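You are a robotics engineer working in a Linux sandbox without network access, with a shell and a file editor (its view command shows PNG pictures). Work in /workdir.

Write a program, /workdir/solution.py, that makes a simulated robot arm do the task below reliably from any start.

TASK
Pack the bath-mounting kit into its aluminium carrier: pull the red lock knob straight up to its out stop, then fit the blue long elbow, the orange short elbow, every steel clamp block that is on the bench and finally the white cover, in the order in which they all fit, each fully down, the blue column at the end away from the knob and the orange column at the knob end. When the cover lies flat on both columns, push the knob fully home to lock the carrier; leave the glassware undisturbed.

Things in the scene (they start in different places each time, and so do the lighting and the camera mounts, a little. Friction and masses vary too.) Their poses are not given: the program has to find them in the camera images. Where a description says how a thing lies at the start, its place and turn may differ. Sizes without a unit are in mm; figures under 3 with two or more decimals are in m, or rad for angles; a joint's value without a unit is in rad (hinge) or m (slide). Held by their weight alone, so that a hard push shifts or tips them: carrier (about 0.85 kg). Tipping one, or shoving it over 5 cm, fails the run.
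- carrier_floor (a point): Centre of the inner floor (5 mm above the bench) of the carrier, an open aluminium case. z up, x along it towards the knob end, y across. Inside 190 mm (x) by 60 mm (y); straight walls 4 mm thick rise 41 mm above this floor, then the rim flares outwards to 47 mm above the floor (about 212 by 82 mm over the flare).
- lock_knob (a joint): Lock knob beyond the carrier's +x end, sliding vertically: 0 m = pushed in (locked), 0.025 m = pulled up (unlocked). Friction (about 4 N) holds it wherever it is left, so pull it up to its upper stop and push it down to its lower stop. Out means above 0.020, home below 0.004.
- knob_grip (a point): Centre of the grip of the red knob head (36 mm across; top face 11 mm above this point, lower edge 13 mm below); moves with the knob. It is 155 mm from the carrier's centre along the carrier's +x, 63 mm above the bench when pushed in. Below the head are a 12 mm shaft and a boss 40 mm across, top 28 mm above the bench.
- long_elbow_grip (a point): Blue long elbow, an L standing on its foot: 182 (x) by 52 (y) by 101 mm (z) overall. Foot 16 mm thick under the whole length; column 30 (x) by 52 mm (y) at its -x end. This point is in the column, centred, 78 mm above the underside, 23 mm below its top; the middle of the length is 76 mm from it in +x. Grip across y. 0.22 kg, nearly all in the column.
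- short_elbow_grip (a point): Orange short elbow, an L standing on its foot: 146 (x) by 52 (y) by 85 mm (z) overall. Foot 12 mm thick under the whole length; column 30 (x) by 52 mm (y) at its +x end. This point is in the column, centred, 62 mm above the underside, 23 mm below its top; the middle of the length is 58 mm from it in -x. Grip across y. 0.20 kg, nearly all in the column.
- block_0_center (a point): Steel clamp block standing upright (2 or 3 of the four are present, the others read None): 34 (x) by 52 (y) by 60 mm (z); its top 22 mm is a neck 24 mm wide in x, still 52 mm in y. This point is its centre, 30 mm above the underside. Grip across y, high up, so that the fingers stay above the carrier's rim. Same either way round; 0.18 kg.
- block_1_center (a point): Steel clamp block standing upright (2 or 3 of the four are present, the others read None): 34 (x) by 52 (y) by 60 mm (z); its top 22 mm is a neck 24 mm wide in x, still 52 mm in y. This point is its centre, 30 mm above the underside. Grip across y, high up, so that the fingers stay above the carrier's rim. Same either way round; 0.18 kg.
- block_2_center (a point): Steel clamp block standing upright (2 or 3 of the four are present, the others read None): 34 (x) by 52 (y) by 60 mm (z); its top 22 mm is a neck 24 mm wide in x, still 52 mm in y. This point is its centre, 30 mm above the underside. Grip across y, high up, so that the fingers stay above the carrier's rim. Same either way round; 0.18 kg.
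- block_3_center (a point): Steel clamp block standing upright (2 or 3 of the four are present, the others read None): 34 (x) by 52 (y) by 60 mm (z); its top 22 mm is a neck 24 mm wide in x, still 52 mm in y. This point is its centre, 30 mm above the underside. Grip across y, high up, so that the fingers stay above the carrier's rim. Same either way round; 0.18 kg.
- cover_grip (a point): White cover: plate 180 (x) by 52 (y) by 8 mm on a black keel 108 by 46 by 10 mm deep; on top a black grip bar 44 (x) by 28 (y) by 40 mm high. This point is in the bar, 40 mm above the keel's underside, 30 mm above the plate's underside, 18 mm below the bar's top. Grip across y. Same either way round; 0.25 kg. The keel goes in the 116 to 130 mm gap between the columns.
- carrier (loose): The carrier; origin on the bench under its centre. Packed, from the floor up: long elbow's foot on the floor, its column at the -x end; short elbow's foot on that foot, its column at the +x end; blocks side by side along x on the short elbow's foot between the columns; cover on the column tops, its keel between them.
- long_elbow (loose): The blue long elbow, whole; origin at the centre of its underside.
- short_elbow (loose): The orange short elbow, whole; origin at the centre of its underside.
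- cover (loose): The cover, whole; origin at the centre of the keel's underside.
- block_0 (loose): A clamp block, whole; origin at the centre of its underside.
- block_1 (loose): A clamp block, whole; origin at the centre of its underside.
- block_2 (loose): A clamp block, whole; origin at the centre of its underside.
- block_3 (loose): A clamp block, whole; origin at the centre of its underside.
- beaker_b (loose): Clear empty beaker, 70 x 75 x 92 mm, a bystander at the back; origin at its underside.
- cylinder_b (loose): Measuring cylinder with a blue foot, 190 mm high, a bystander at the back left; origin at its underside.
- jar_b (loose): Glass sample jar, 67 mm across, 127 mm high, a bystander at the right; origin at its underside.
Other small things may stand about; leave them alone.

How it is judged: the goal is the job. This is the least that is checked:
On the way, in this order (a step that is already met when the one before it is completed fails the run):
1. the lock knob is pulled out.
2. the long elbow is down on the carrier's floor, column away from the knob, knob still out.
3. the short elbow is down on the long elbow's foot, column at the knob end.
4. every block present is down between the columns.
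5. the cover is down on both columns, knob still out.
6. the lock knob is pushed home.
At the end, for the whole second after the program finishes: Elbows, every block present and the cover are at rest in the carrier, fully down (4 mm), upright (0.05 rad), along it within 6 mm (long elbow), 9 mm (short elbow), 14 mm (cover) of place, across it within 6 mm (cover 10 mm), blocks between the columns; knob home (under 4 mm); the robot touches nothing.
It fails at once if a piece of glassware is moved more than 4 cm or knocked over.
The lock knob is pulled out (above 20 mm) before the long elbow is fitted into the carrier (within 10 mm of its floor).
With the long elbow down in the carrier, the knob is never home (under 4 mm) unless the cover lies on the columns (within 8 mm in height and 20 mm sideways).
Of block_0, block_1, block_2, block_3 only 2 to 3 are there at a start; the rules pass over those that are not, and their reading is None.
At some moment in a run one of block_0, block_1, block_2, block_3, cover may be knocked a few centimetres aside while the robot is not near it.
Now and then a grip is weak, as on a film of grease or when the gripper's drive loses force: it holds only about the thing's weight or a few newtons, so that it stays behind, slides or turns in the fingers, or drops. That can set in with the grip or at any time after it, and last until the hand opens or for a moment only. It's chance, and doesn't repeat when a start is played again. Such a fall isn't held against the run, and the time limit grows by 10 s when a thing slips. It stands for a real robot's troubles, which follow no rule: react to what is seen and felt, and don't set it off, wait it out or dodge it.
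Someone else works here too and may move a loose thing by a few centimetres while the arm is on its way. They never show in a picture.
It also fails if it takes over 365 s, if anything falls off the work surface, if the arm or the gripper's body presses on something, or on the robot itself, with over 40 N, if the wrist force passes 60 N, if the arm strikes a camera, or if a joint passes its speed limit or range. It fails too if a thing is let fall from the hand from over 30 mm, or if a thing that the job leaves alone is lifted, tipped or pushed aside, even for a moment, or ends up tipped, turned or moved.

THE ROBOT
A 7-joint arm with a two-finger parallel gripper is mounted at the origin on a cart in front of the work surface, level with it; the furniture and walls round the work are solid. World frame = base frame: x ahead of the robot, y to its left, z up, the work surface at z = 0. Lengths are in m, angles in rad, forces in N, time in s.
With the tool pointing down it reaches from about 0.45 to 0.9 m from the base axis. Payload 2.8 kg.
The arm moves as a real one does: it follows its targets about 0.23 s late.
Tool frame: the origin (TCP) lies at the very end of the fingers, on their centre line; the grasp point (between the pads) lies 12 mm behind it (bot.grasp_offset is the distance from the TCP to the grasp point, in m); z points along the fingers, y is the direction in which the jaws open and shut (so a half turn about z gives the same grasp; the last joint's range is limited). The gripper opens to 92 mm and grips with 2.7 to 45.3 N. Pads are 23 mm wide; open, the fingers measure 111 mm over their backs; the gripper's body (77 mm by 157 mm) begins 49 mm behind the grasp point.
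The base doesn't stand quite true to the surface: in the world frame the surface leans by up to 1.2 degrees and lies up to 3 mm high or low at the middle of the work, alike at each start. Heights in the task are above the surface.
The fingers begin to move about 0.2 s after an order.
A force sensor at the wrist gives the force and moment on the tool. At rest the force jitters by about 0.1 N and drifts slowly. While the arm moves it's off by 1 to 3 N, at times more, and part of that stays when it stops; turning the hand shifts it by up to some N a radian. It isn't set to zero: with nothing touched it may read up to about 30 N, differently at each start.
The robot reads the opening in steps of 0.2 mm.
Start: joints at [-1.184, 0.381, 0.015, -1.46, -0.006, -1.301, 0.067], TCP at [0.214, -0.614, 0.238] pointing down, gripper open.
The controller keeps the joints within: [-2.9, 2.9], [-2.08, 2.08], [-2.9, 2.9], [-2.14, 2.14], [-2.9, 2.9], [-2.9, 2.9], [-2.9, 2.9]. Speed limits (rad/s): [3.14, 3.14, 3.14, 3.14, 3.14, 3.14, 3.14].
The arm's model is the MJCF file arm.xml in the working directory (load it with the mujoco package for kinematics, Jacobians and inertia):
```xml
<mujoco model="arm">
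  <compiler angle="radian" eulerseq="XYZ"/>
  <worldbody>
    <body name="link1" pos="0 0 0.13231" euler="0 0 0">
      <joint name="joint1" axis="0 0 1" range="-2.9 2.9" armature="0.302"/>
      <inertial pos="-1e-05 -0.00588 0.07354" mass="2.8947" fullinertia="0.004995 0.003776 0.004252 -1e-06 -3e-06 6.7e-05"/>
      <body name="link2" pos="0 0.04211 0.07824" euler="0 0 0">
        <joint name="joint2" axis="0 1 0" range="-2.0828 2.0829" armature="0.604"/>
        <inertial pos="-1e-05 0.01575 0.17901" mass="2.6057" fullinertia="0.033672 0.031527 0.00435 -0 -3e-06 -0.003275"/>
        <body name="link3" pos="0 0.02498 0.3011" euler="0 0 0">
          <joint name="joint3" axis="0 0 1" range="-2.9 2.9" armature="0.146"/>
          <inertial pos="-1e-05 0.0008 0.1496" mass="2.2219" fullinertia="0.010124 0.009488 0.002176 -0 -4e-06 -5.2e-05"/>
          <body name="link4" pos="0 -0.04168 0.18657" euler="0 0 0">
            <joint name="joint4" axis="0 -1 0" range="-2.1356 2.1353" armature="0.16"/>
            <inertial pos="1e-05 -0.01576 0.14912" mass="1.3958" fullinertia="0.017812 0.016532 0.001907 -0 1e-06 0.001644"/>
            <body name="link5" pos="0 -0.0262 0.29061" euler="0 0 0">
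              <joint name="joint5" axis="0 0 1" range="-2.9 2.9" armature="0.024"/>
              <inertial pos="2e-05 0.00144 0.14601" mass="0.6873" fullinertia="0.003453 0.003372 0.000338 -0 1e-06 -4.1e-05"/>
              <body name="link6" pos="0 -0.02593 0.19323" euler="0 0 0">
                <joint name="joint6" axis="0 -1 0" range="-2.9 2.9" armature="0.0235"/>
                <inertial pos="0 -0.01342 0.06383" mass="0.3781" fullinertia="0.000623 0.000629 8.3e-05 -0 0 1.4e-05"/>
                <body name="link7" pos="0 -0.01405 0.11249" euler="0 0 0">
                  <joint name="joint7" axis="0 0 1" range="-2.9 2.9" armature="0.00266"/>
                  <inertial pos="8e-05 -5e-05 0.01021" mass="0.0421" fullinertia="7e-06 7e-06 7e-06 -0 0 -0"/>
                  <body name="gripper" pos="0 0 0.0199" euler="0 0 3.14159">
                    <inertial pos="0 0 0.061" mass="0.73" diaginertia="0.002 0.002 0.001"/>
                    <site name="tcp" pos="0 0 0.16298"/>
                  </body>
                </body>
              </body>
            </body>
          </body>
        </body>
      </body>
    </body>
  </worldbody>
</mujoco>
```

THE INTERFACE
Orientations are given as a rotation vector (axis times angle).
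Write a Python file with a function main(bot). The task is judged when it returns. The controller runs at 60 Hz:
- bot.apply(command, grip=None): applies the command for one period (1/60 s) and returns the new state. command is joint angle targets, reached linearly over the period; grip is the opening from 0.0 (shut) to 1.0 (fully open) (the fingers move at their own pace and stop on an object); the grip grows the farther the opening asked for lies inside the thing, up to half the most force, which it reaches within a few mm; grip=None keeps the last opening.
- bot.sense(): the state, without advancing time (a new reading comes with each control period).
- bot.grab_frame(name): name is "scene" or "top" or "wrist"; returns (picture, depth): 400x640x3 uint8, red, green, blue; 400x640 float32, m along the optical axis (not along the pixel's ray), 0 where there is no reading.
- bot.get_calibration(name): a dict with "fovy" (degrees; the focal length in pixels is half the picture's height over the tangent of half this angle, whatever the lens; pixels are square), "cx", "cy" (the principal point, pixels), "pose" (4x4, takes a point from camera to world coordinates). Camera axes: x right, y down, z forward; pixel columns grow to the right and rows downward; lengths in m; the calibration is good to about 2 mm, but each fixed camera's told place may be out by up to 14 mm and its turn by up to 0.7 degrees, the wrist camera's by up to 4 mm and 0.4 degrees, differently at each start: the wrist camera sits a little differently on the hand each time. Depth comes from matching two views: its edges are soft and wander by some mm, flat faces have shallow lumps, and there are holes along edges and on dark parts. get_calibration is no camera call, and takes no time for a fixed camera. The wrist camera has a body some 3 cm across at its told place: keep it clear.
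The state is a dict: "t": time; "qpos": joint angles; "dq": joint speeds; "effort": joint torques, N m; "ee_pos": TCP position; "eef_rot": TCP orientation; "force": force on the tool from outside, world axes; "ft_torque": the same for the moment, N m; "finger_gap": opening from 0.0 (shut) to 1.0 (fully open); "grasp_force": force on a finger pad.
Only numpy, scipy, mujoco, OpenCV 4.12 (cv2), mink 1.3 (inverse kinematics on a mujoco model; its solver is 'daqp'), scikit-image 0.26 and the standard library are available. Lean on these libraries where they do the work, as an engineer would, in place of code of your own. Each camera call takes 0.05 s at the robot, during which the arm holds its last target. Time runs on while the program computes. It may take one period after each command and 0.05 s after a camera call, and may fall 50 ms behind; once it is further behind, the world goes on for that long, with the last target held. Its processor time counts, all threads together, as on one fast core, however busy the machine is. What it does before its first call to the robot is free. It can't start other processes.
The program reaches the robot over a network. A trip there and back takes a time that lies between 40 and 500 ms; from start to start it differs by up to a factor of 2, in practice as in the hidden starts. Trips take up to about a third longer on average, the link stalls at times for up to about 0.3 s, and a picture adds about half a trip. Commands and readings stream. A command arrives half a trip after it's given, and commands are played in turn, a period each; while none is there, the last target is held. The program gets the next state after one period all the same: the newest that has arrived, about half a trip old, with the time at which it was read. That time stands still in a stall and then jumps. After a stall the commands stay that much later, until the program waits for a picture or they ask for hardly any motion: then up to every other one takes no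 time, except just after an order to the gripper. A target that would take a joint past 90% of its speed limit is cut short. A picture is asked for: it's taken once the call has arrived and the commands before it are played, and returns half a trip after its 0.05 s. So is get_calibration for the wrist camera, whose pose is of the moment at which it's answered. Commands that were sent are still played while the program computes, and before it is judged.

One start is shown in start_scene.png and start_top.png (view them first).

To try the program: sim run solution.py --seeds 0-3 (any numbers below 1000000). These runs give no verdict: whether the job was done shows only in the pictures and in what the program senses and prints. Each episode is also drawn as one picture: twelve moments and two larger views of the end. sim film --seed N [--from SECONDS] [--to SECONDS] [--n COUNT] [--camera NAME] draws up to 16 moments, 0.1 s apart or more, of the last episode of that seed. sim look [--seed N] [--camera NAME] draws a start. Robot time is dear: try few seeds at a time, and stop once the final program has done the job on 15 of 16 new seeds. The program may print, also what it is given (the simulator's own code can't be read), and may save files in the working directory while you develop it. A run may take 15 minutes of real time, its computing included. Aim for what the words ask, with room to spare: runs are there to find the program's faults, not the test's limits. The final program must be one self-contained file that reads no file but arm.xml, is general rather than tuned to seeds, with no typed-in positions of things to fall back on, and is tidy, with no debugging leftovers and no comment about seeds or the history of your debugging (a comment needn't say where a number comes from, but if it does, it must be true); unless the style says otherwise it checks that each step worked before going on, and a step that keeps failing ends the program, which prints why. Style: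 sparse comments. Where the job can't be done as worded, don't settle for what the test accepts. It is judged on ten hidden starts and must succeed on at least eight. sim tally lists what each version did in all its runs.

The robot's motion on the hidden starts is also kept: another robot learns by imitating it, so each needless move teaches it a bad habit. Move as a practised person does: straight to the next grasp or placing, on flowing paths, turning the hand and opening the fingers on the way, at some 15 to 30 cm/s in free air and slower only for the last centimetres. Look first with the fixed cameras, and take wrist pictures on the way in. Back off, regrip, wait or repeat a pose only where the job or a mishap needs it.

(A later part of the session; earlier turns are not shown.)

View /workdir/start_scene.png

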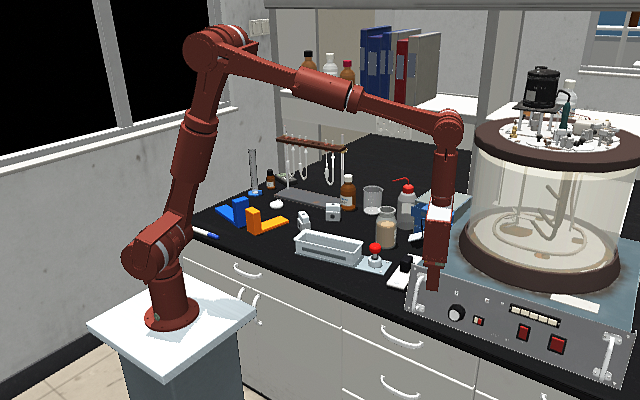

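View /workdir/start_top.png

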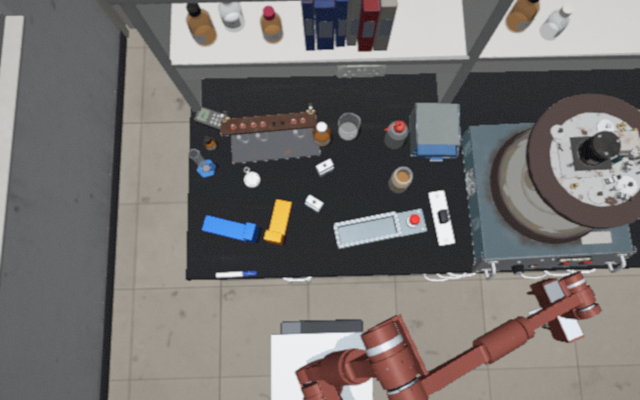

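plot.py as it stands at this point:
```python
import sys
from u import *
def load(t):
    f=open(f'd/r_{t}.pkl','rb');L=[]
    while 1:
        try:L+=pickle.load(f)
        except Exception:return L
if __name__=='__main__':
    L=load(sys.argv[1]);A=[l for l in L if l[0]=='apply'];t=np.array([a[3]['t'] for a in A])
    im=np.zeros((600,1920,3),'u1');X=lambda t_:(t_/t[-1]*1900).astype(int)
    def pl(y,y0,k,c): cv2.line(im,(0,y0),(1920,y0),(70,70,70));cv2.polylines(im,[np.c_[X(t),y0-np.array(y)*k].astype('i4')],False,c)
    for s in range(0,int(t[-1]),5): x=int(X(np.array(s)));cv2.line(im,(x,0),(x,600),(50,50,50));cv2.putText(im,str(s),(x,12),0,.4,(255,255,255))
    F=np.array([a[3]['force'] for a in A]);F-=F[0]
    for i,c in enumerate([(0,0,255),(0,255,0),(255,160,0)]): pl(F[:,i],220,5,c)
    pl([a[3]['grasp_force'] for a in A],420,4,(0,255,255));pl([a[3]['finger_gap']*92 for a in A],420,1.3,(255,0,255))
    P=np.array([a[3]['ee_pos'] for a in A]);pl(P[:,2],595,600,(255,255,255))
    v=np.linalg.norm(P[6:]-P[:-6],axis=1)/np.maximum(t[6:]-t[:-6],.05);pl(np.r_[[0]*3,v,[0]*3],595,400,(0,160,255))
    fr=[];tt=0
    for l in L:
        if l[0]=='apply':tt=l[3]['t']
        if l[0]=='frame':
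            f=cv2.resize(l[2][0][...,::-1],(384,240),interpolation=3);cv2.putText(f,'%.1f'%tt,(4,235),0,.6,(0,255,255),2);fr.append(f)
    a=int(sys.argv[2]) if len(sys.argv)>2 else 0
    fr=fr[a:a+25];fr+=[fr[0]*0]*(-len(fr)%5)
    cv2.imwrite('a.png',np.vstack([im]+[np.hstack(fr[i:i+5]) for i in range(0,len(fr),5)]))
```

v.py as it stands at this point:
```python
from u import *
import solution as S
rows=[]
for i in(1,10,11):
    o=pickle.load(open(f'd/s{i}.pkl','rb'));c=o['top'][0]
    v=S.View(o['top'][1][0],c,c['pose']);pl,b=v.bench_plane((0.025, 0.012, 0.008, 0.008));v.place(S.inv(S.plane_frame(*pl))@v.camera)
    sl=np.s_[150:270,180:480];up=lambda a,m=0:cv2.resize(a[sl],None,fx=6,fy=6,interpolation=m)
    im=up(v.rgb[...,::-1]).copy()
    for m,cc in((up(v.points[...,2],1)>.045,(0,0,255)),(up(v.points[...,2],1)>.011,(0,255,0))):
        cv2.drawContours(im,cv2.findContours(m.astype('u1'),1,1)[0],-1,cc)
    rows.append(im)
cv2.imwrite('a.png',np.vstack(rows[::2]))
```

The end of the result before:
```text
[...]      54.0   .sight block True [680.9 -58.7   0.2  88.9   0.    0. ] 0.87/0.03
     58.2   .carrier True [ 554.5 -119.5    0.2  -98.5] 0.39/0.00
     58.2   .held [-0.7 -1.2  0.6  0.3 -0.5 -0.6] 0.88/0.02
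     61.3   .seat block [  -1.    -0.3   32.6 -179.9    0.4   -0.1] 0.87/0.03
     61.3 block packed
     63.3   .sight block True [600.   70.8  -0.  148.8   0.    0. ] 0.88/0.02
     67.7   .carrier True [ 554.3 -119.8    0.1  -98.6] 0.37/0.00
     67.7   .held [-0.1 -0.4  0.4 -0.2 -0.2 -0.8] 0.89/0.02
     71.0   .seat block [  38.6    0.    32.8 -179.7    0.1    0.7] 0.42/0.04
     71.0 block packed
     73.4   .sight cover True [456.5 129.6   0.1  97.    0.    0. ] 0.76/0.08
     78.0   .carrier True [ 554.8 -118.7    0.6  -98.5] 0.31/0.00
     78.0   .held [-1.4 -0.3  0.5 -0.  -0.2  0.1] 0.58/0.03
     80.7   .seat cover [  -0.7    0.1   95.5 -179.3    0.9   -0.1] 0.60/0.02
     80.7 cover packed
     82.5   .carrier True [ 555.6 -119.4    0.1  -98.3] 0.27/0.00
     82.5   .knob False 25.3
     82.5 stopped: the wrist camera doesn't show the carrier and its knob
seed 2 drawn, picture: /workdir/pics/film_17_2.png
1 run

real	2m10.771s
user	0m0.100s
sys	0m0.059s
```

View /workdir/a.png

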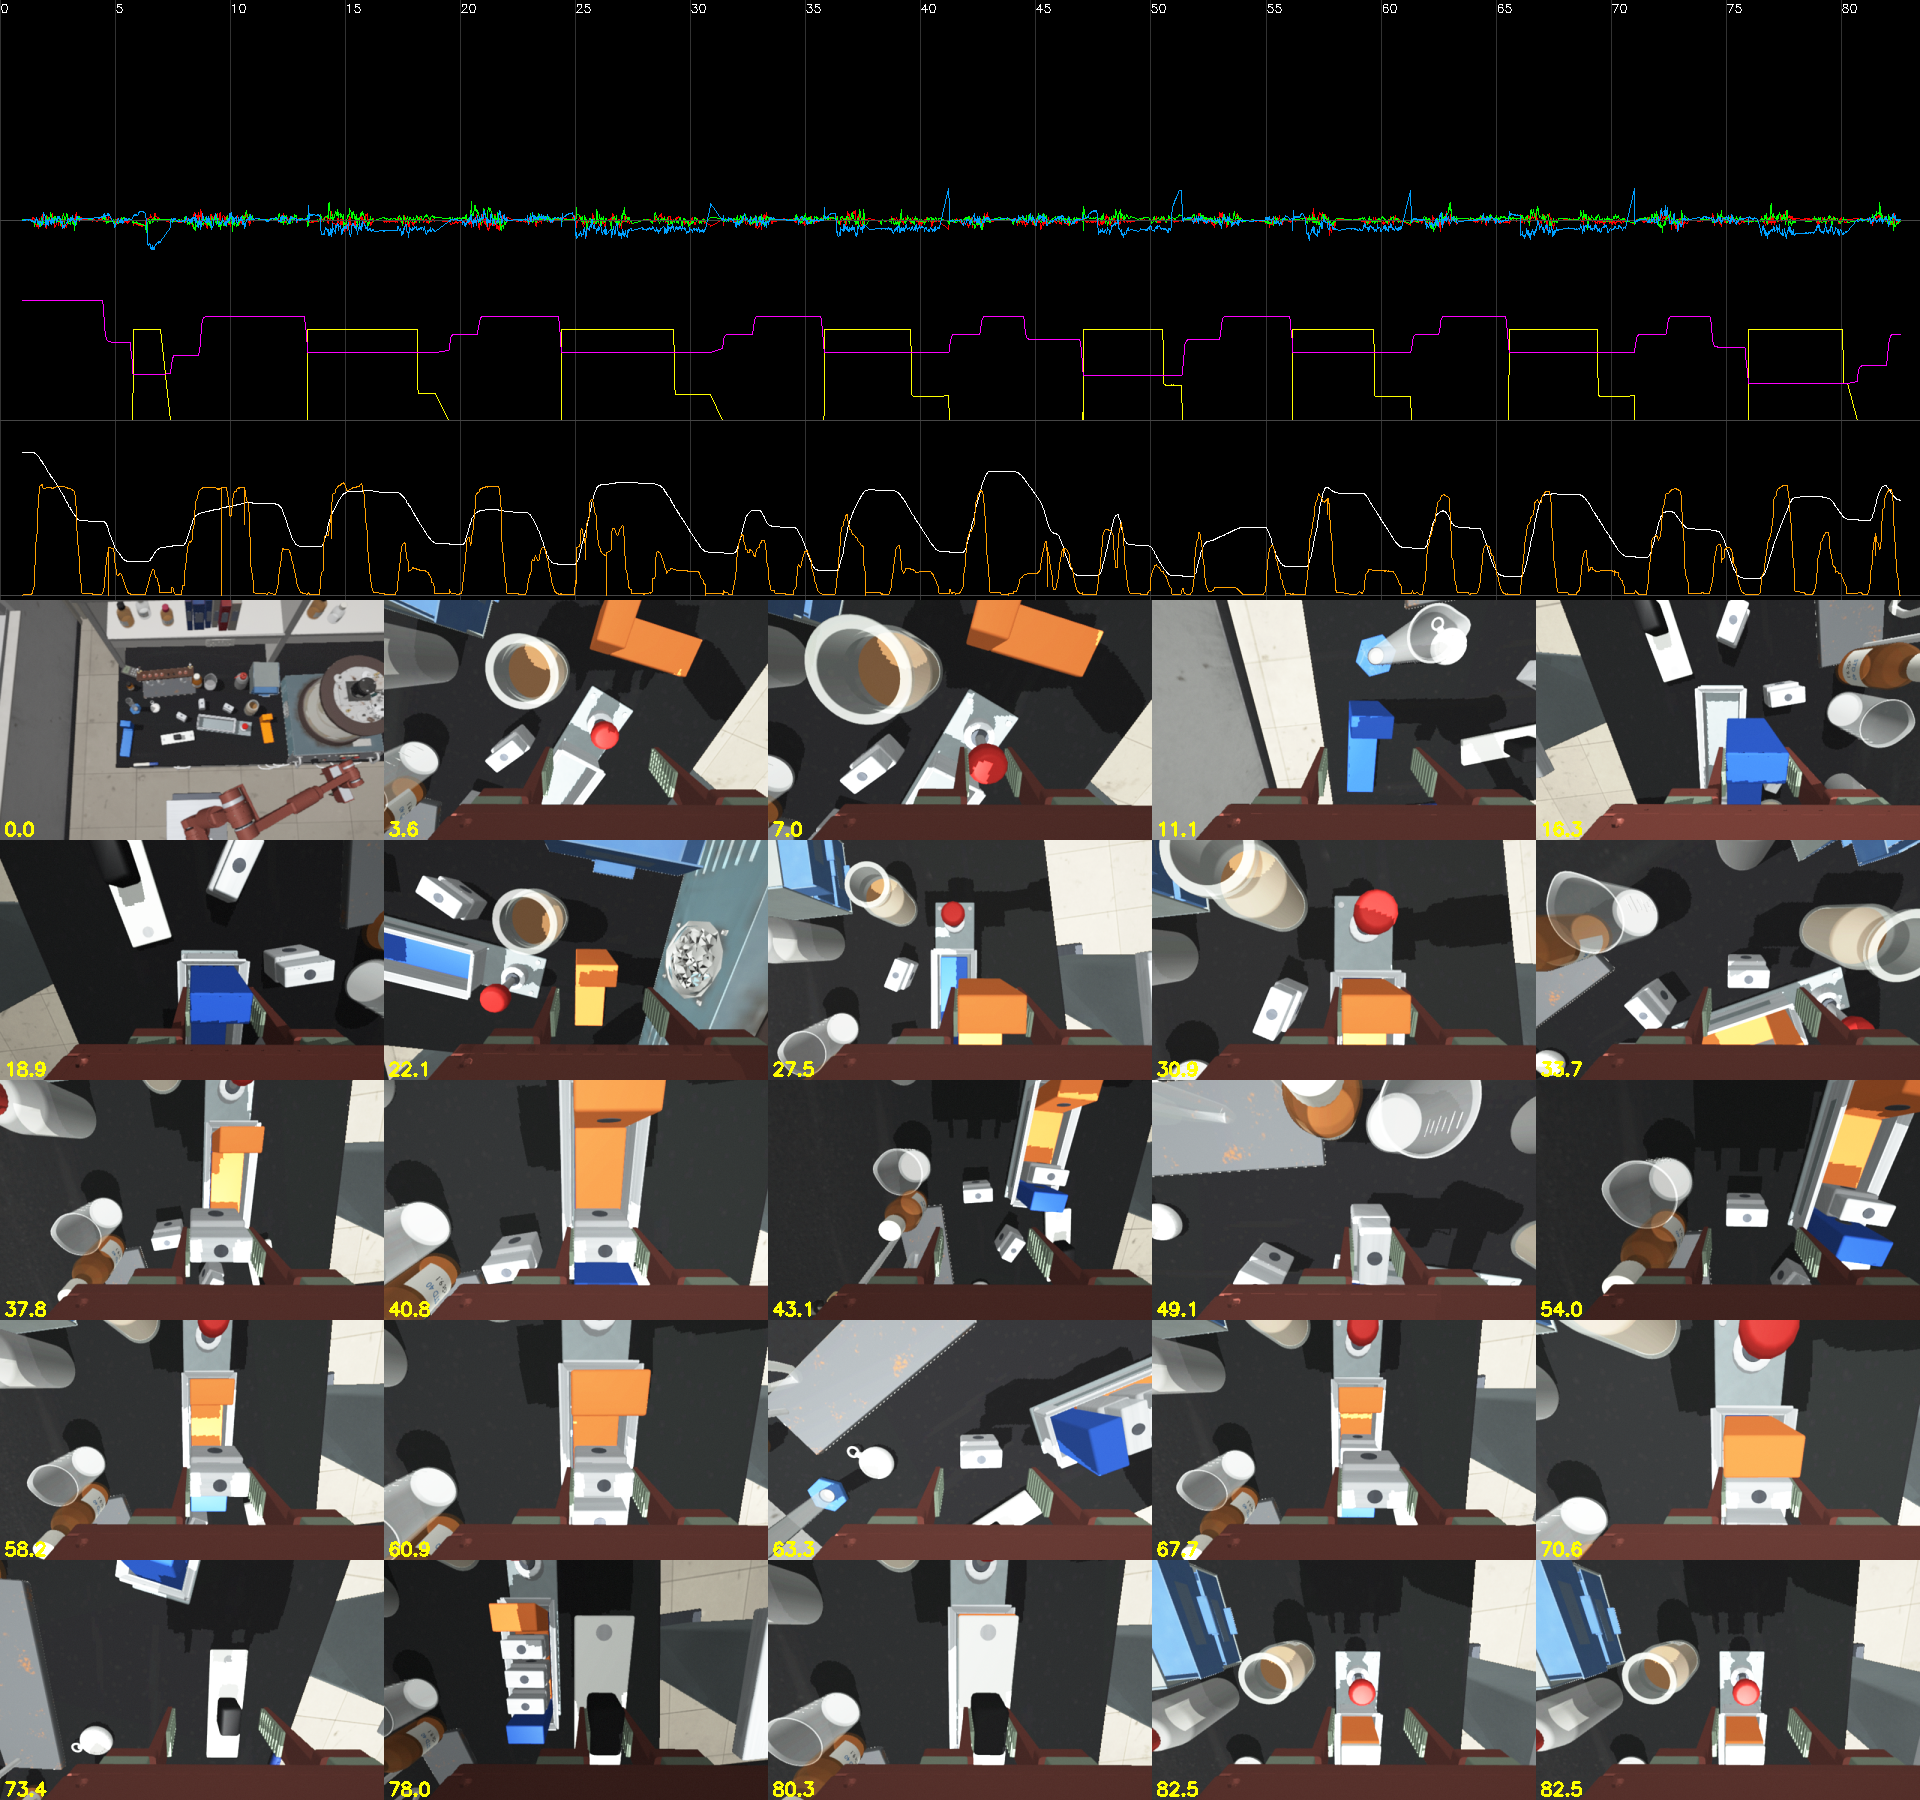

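```bash
cd /workdir; python plot.py 1 10; cat > v.py <<'E'
from plot import *
for s,t in((2,10.5),(2,55.),(1,44.6)):
    A=[l[3] for l in load(s) if l[0]=='apply'];print(s,t,min(A,key=lambda a:abs(a['t']-t))['ee_pos'])
L=load(2)
for i,l in enumerate(L):
    if l[0]=='frame' and i>100 and i<len(L)-5:
        e=L[i+1][3]['ee_pos'];A=[a[3] for a in L[i-60:i] if a[0]=='apply'];print([round(1e3*float(np.linalg.norm(a['ee_pos']-e)),1) for a in A[-19::3]],round(L[i+1][3]['t']-A[-1]['t'],2))
E
python v.py; sim film --seed 1 --from 44.3 --to 45.4 --n 6 --camera scene
```

View /workdir/a.png

```text
2 10.5 [0.5579 0.2729 0.152 ]
2 55.0 [ 0.6797 -0.0597  0.1121]
1 44.6 [0.615  0.0354 0.1228]
[32.9, 21.8, 16.0, 9.2, 4.0, 2.4, 1.6] 0.42
[12.1, 11.2, 8.5, 4.7, 3.7, 2.5, 1.6] 0.42
[25.0, 13.4, 8.6, 7.2, 4.1, 2.3, 1.5] 0.42
[14.6, 8.4, 5.4, 3.8, 3.1, 2.5, 1.7] 0.38
[8.8, 6.5, 5.2, 4.1, 2.7, 2.1, 1.2] 0.59
[21.5, 13.8, 6.9, 4.5, 3.1, 2.2, 1.6] 0.43
[9.7, 5.8, 4.2, 4.0, 3.3, 2.4, 1.6] 0.43
[3.2, 2.4, 2.4, 2.4, 2.4, 2.4, 1.0] 0.52
[6.2, 4.4, 3.9, 3.5, 3.0, 2.3, 1.8] 0.4
[10.3, 9.4, 5.6, 4.0, 4.0, 4.0, 2.1] 0.47
[10.5, 8.0, 6.2, 4.3, 3.0, 1.7, 0.6] 0.38
[26.7, 16.3, 10.6, 7.3, 4.1, 3.1, 2.3] 0.38
[18.1, 12.6, 7.8, 4.0, 3.1, 2.2, 1.5] 0.37
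[2.5, 1.7, 1.1, 0.7, 0.4, 0.4, 0.4] 0.45
[13.9, 9.5, 6.2, 4.2, 3.9, 3.7, 1.4] 0.41
[10.6, 8.2, 6.0, 4.1, 2.4, 1.2, 0.7] 0.39
[15.1, 11.9, 6.1, 4.2, 3.5, 3.2, 2.9] 0.43
[23.1, 15.6, 11.5, 7.2, 5.0, 3.2, 1.7] 0.39
[10.3, 9.5, 6.7, 3.9, 2.6, 1.4, 0.7] 0.4
[14.1, 9.4, 8.7, 5.3, 2.7, 2.5, 2.1] 0.45
[41.0, 29.5, 19.7, 12.1, 6.8, 3.5, 1.6] 0.38
[11.2, 9.0, 6.4, 4.5, 2.8, 1.9, 1.1] 0.42
picture: /workdir/pics/part_0_1.png
```

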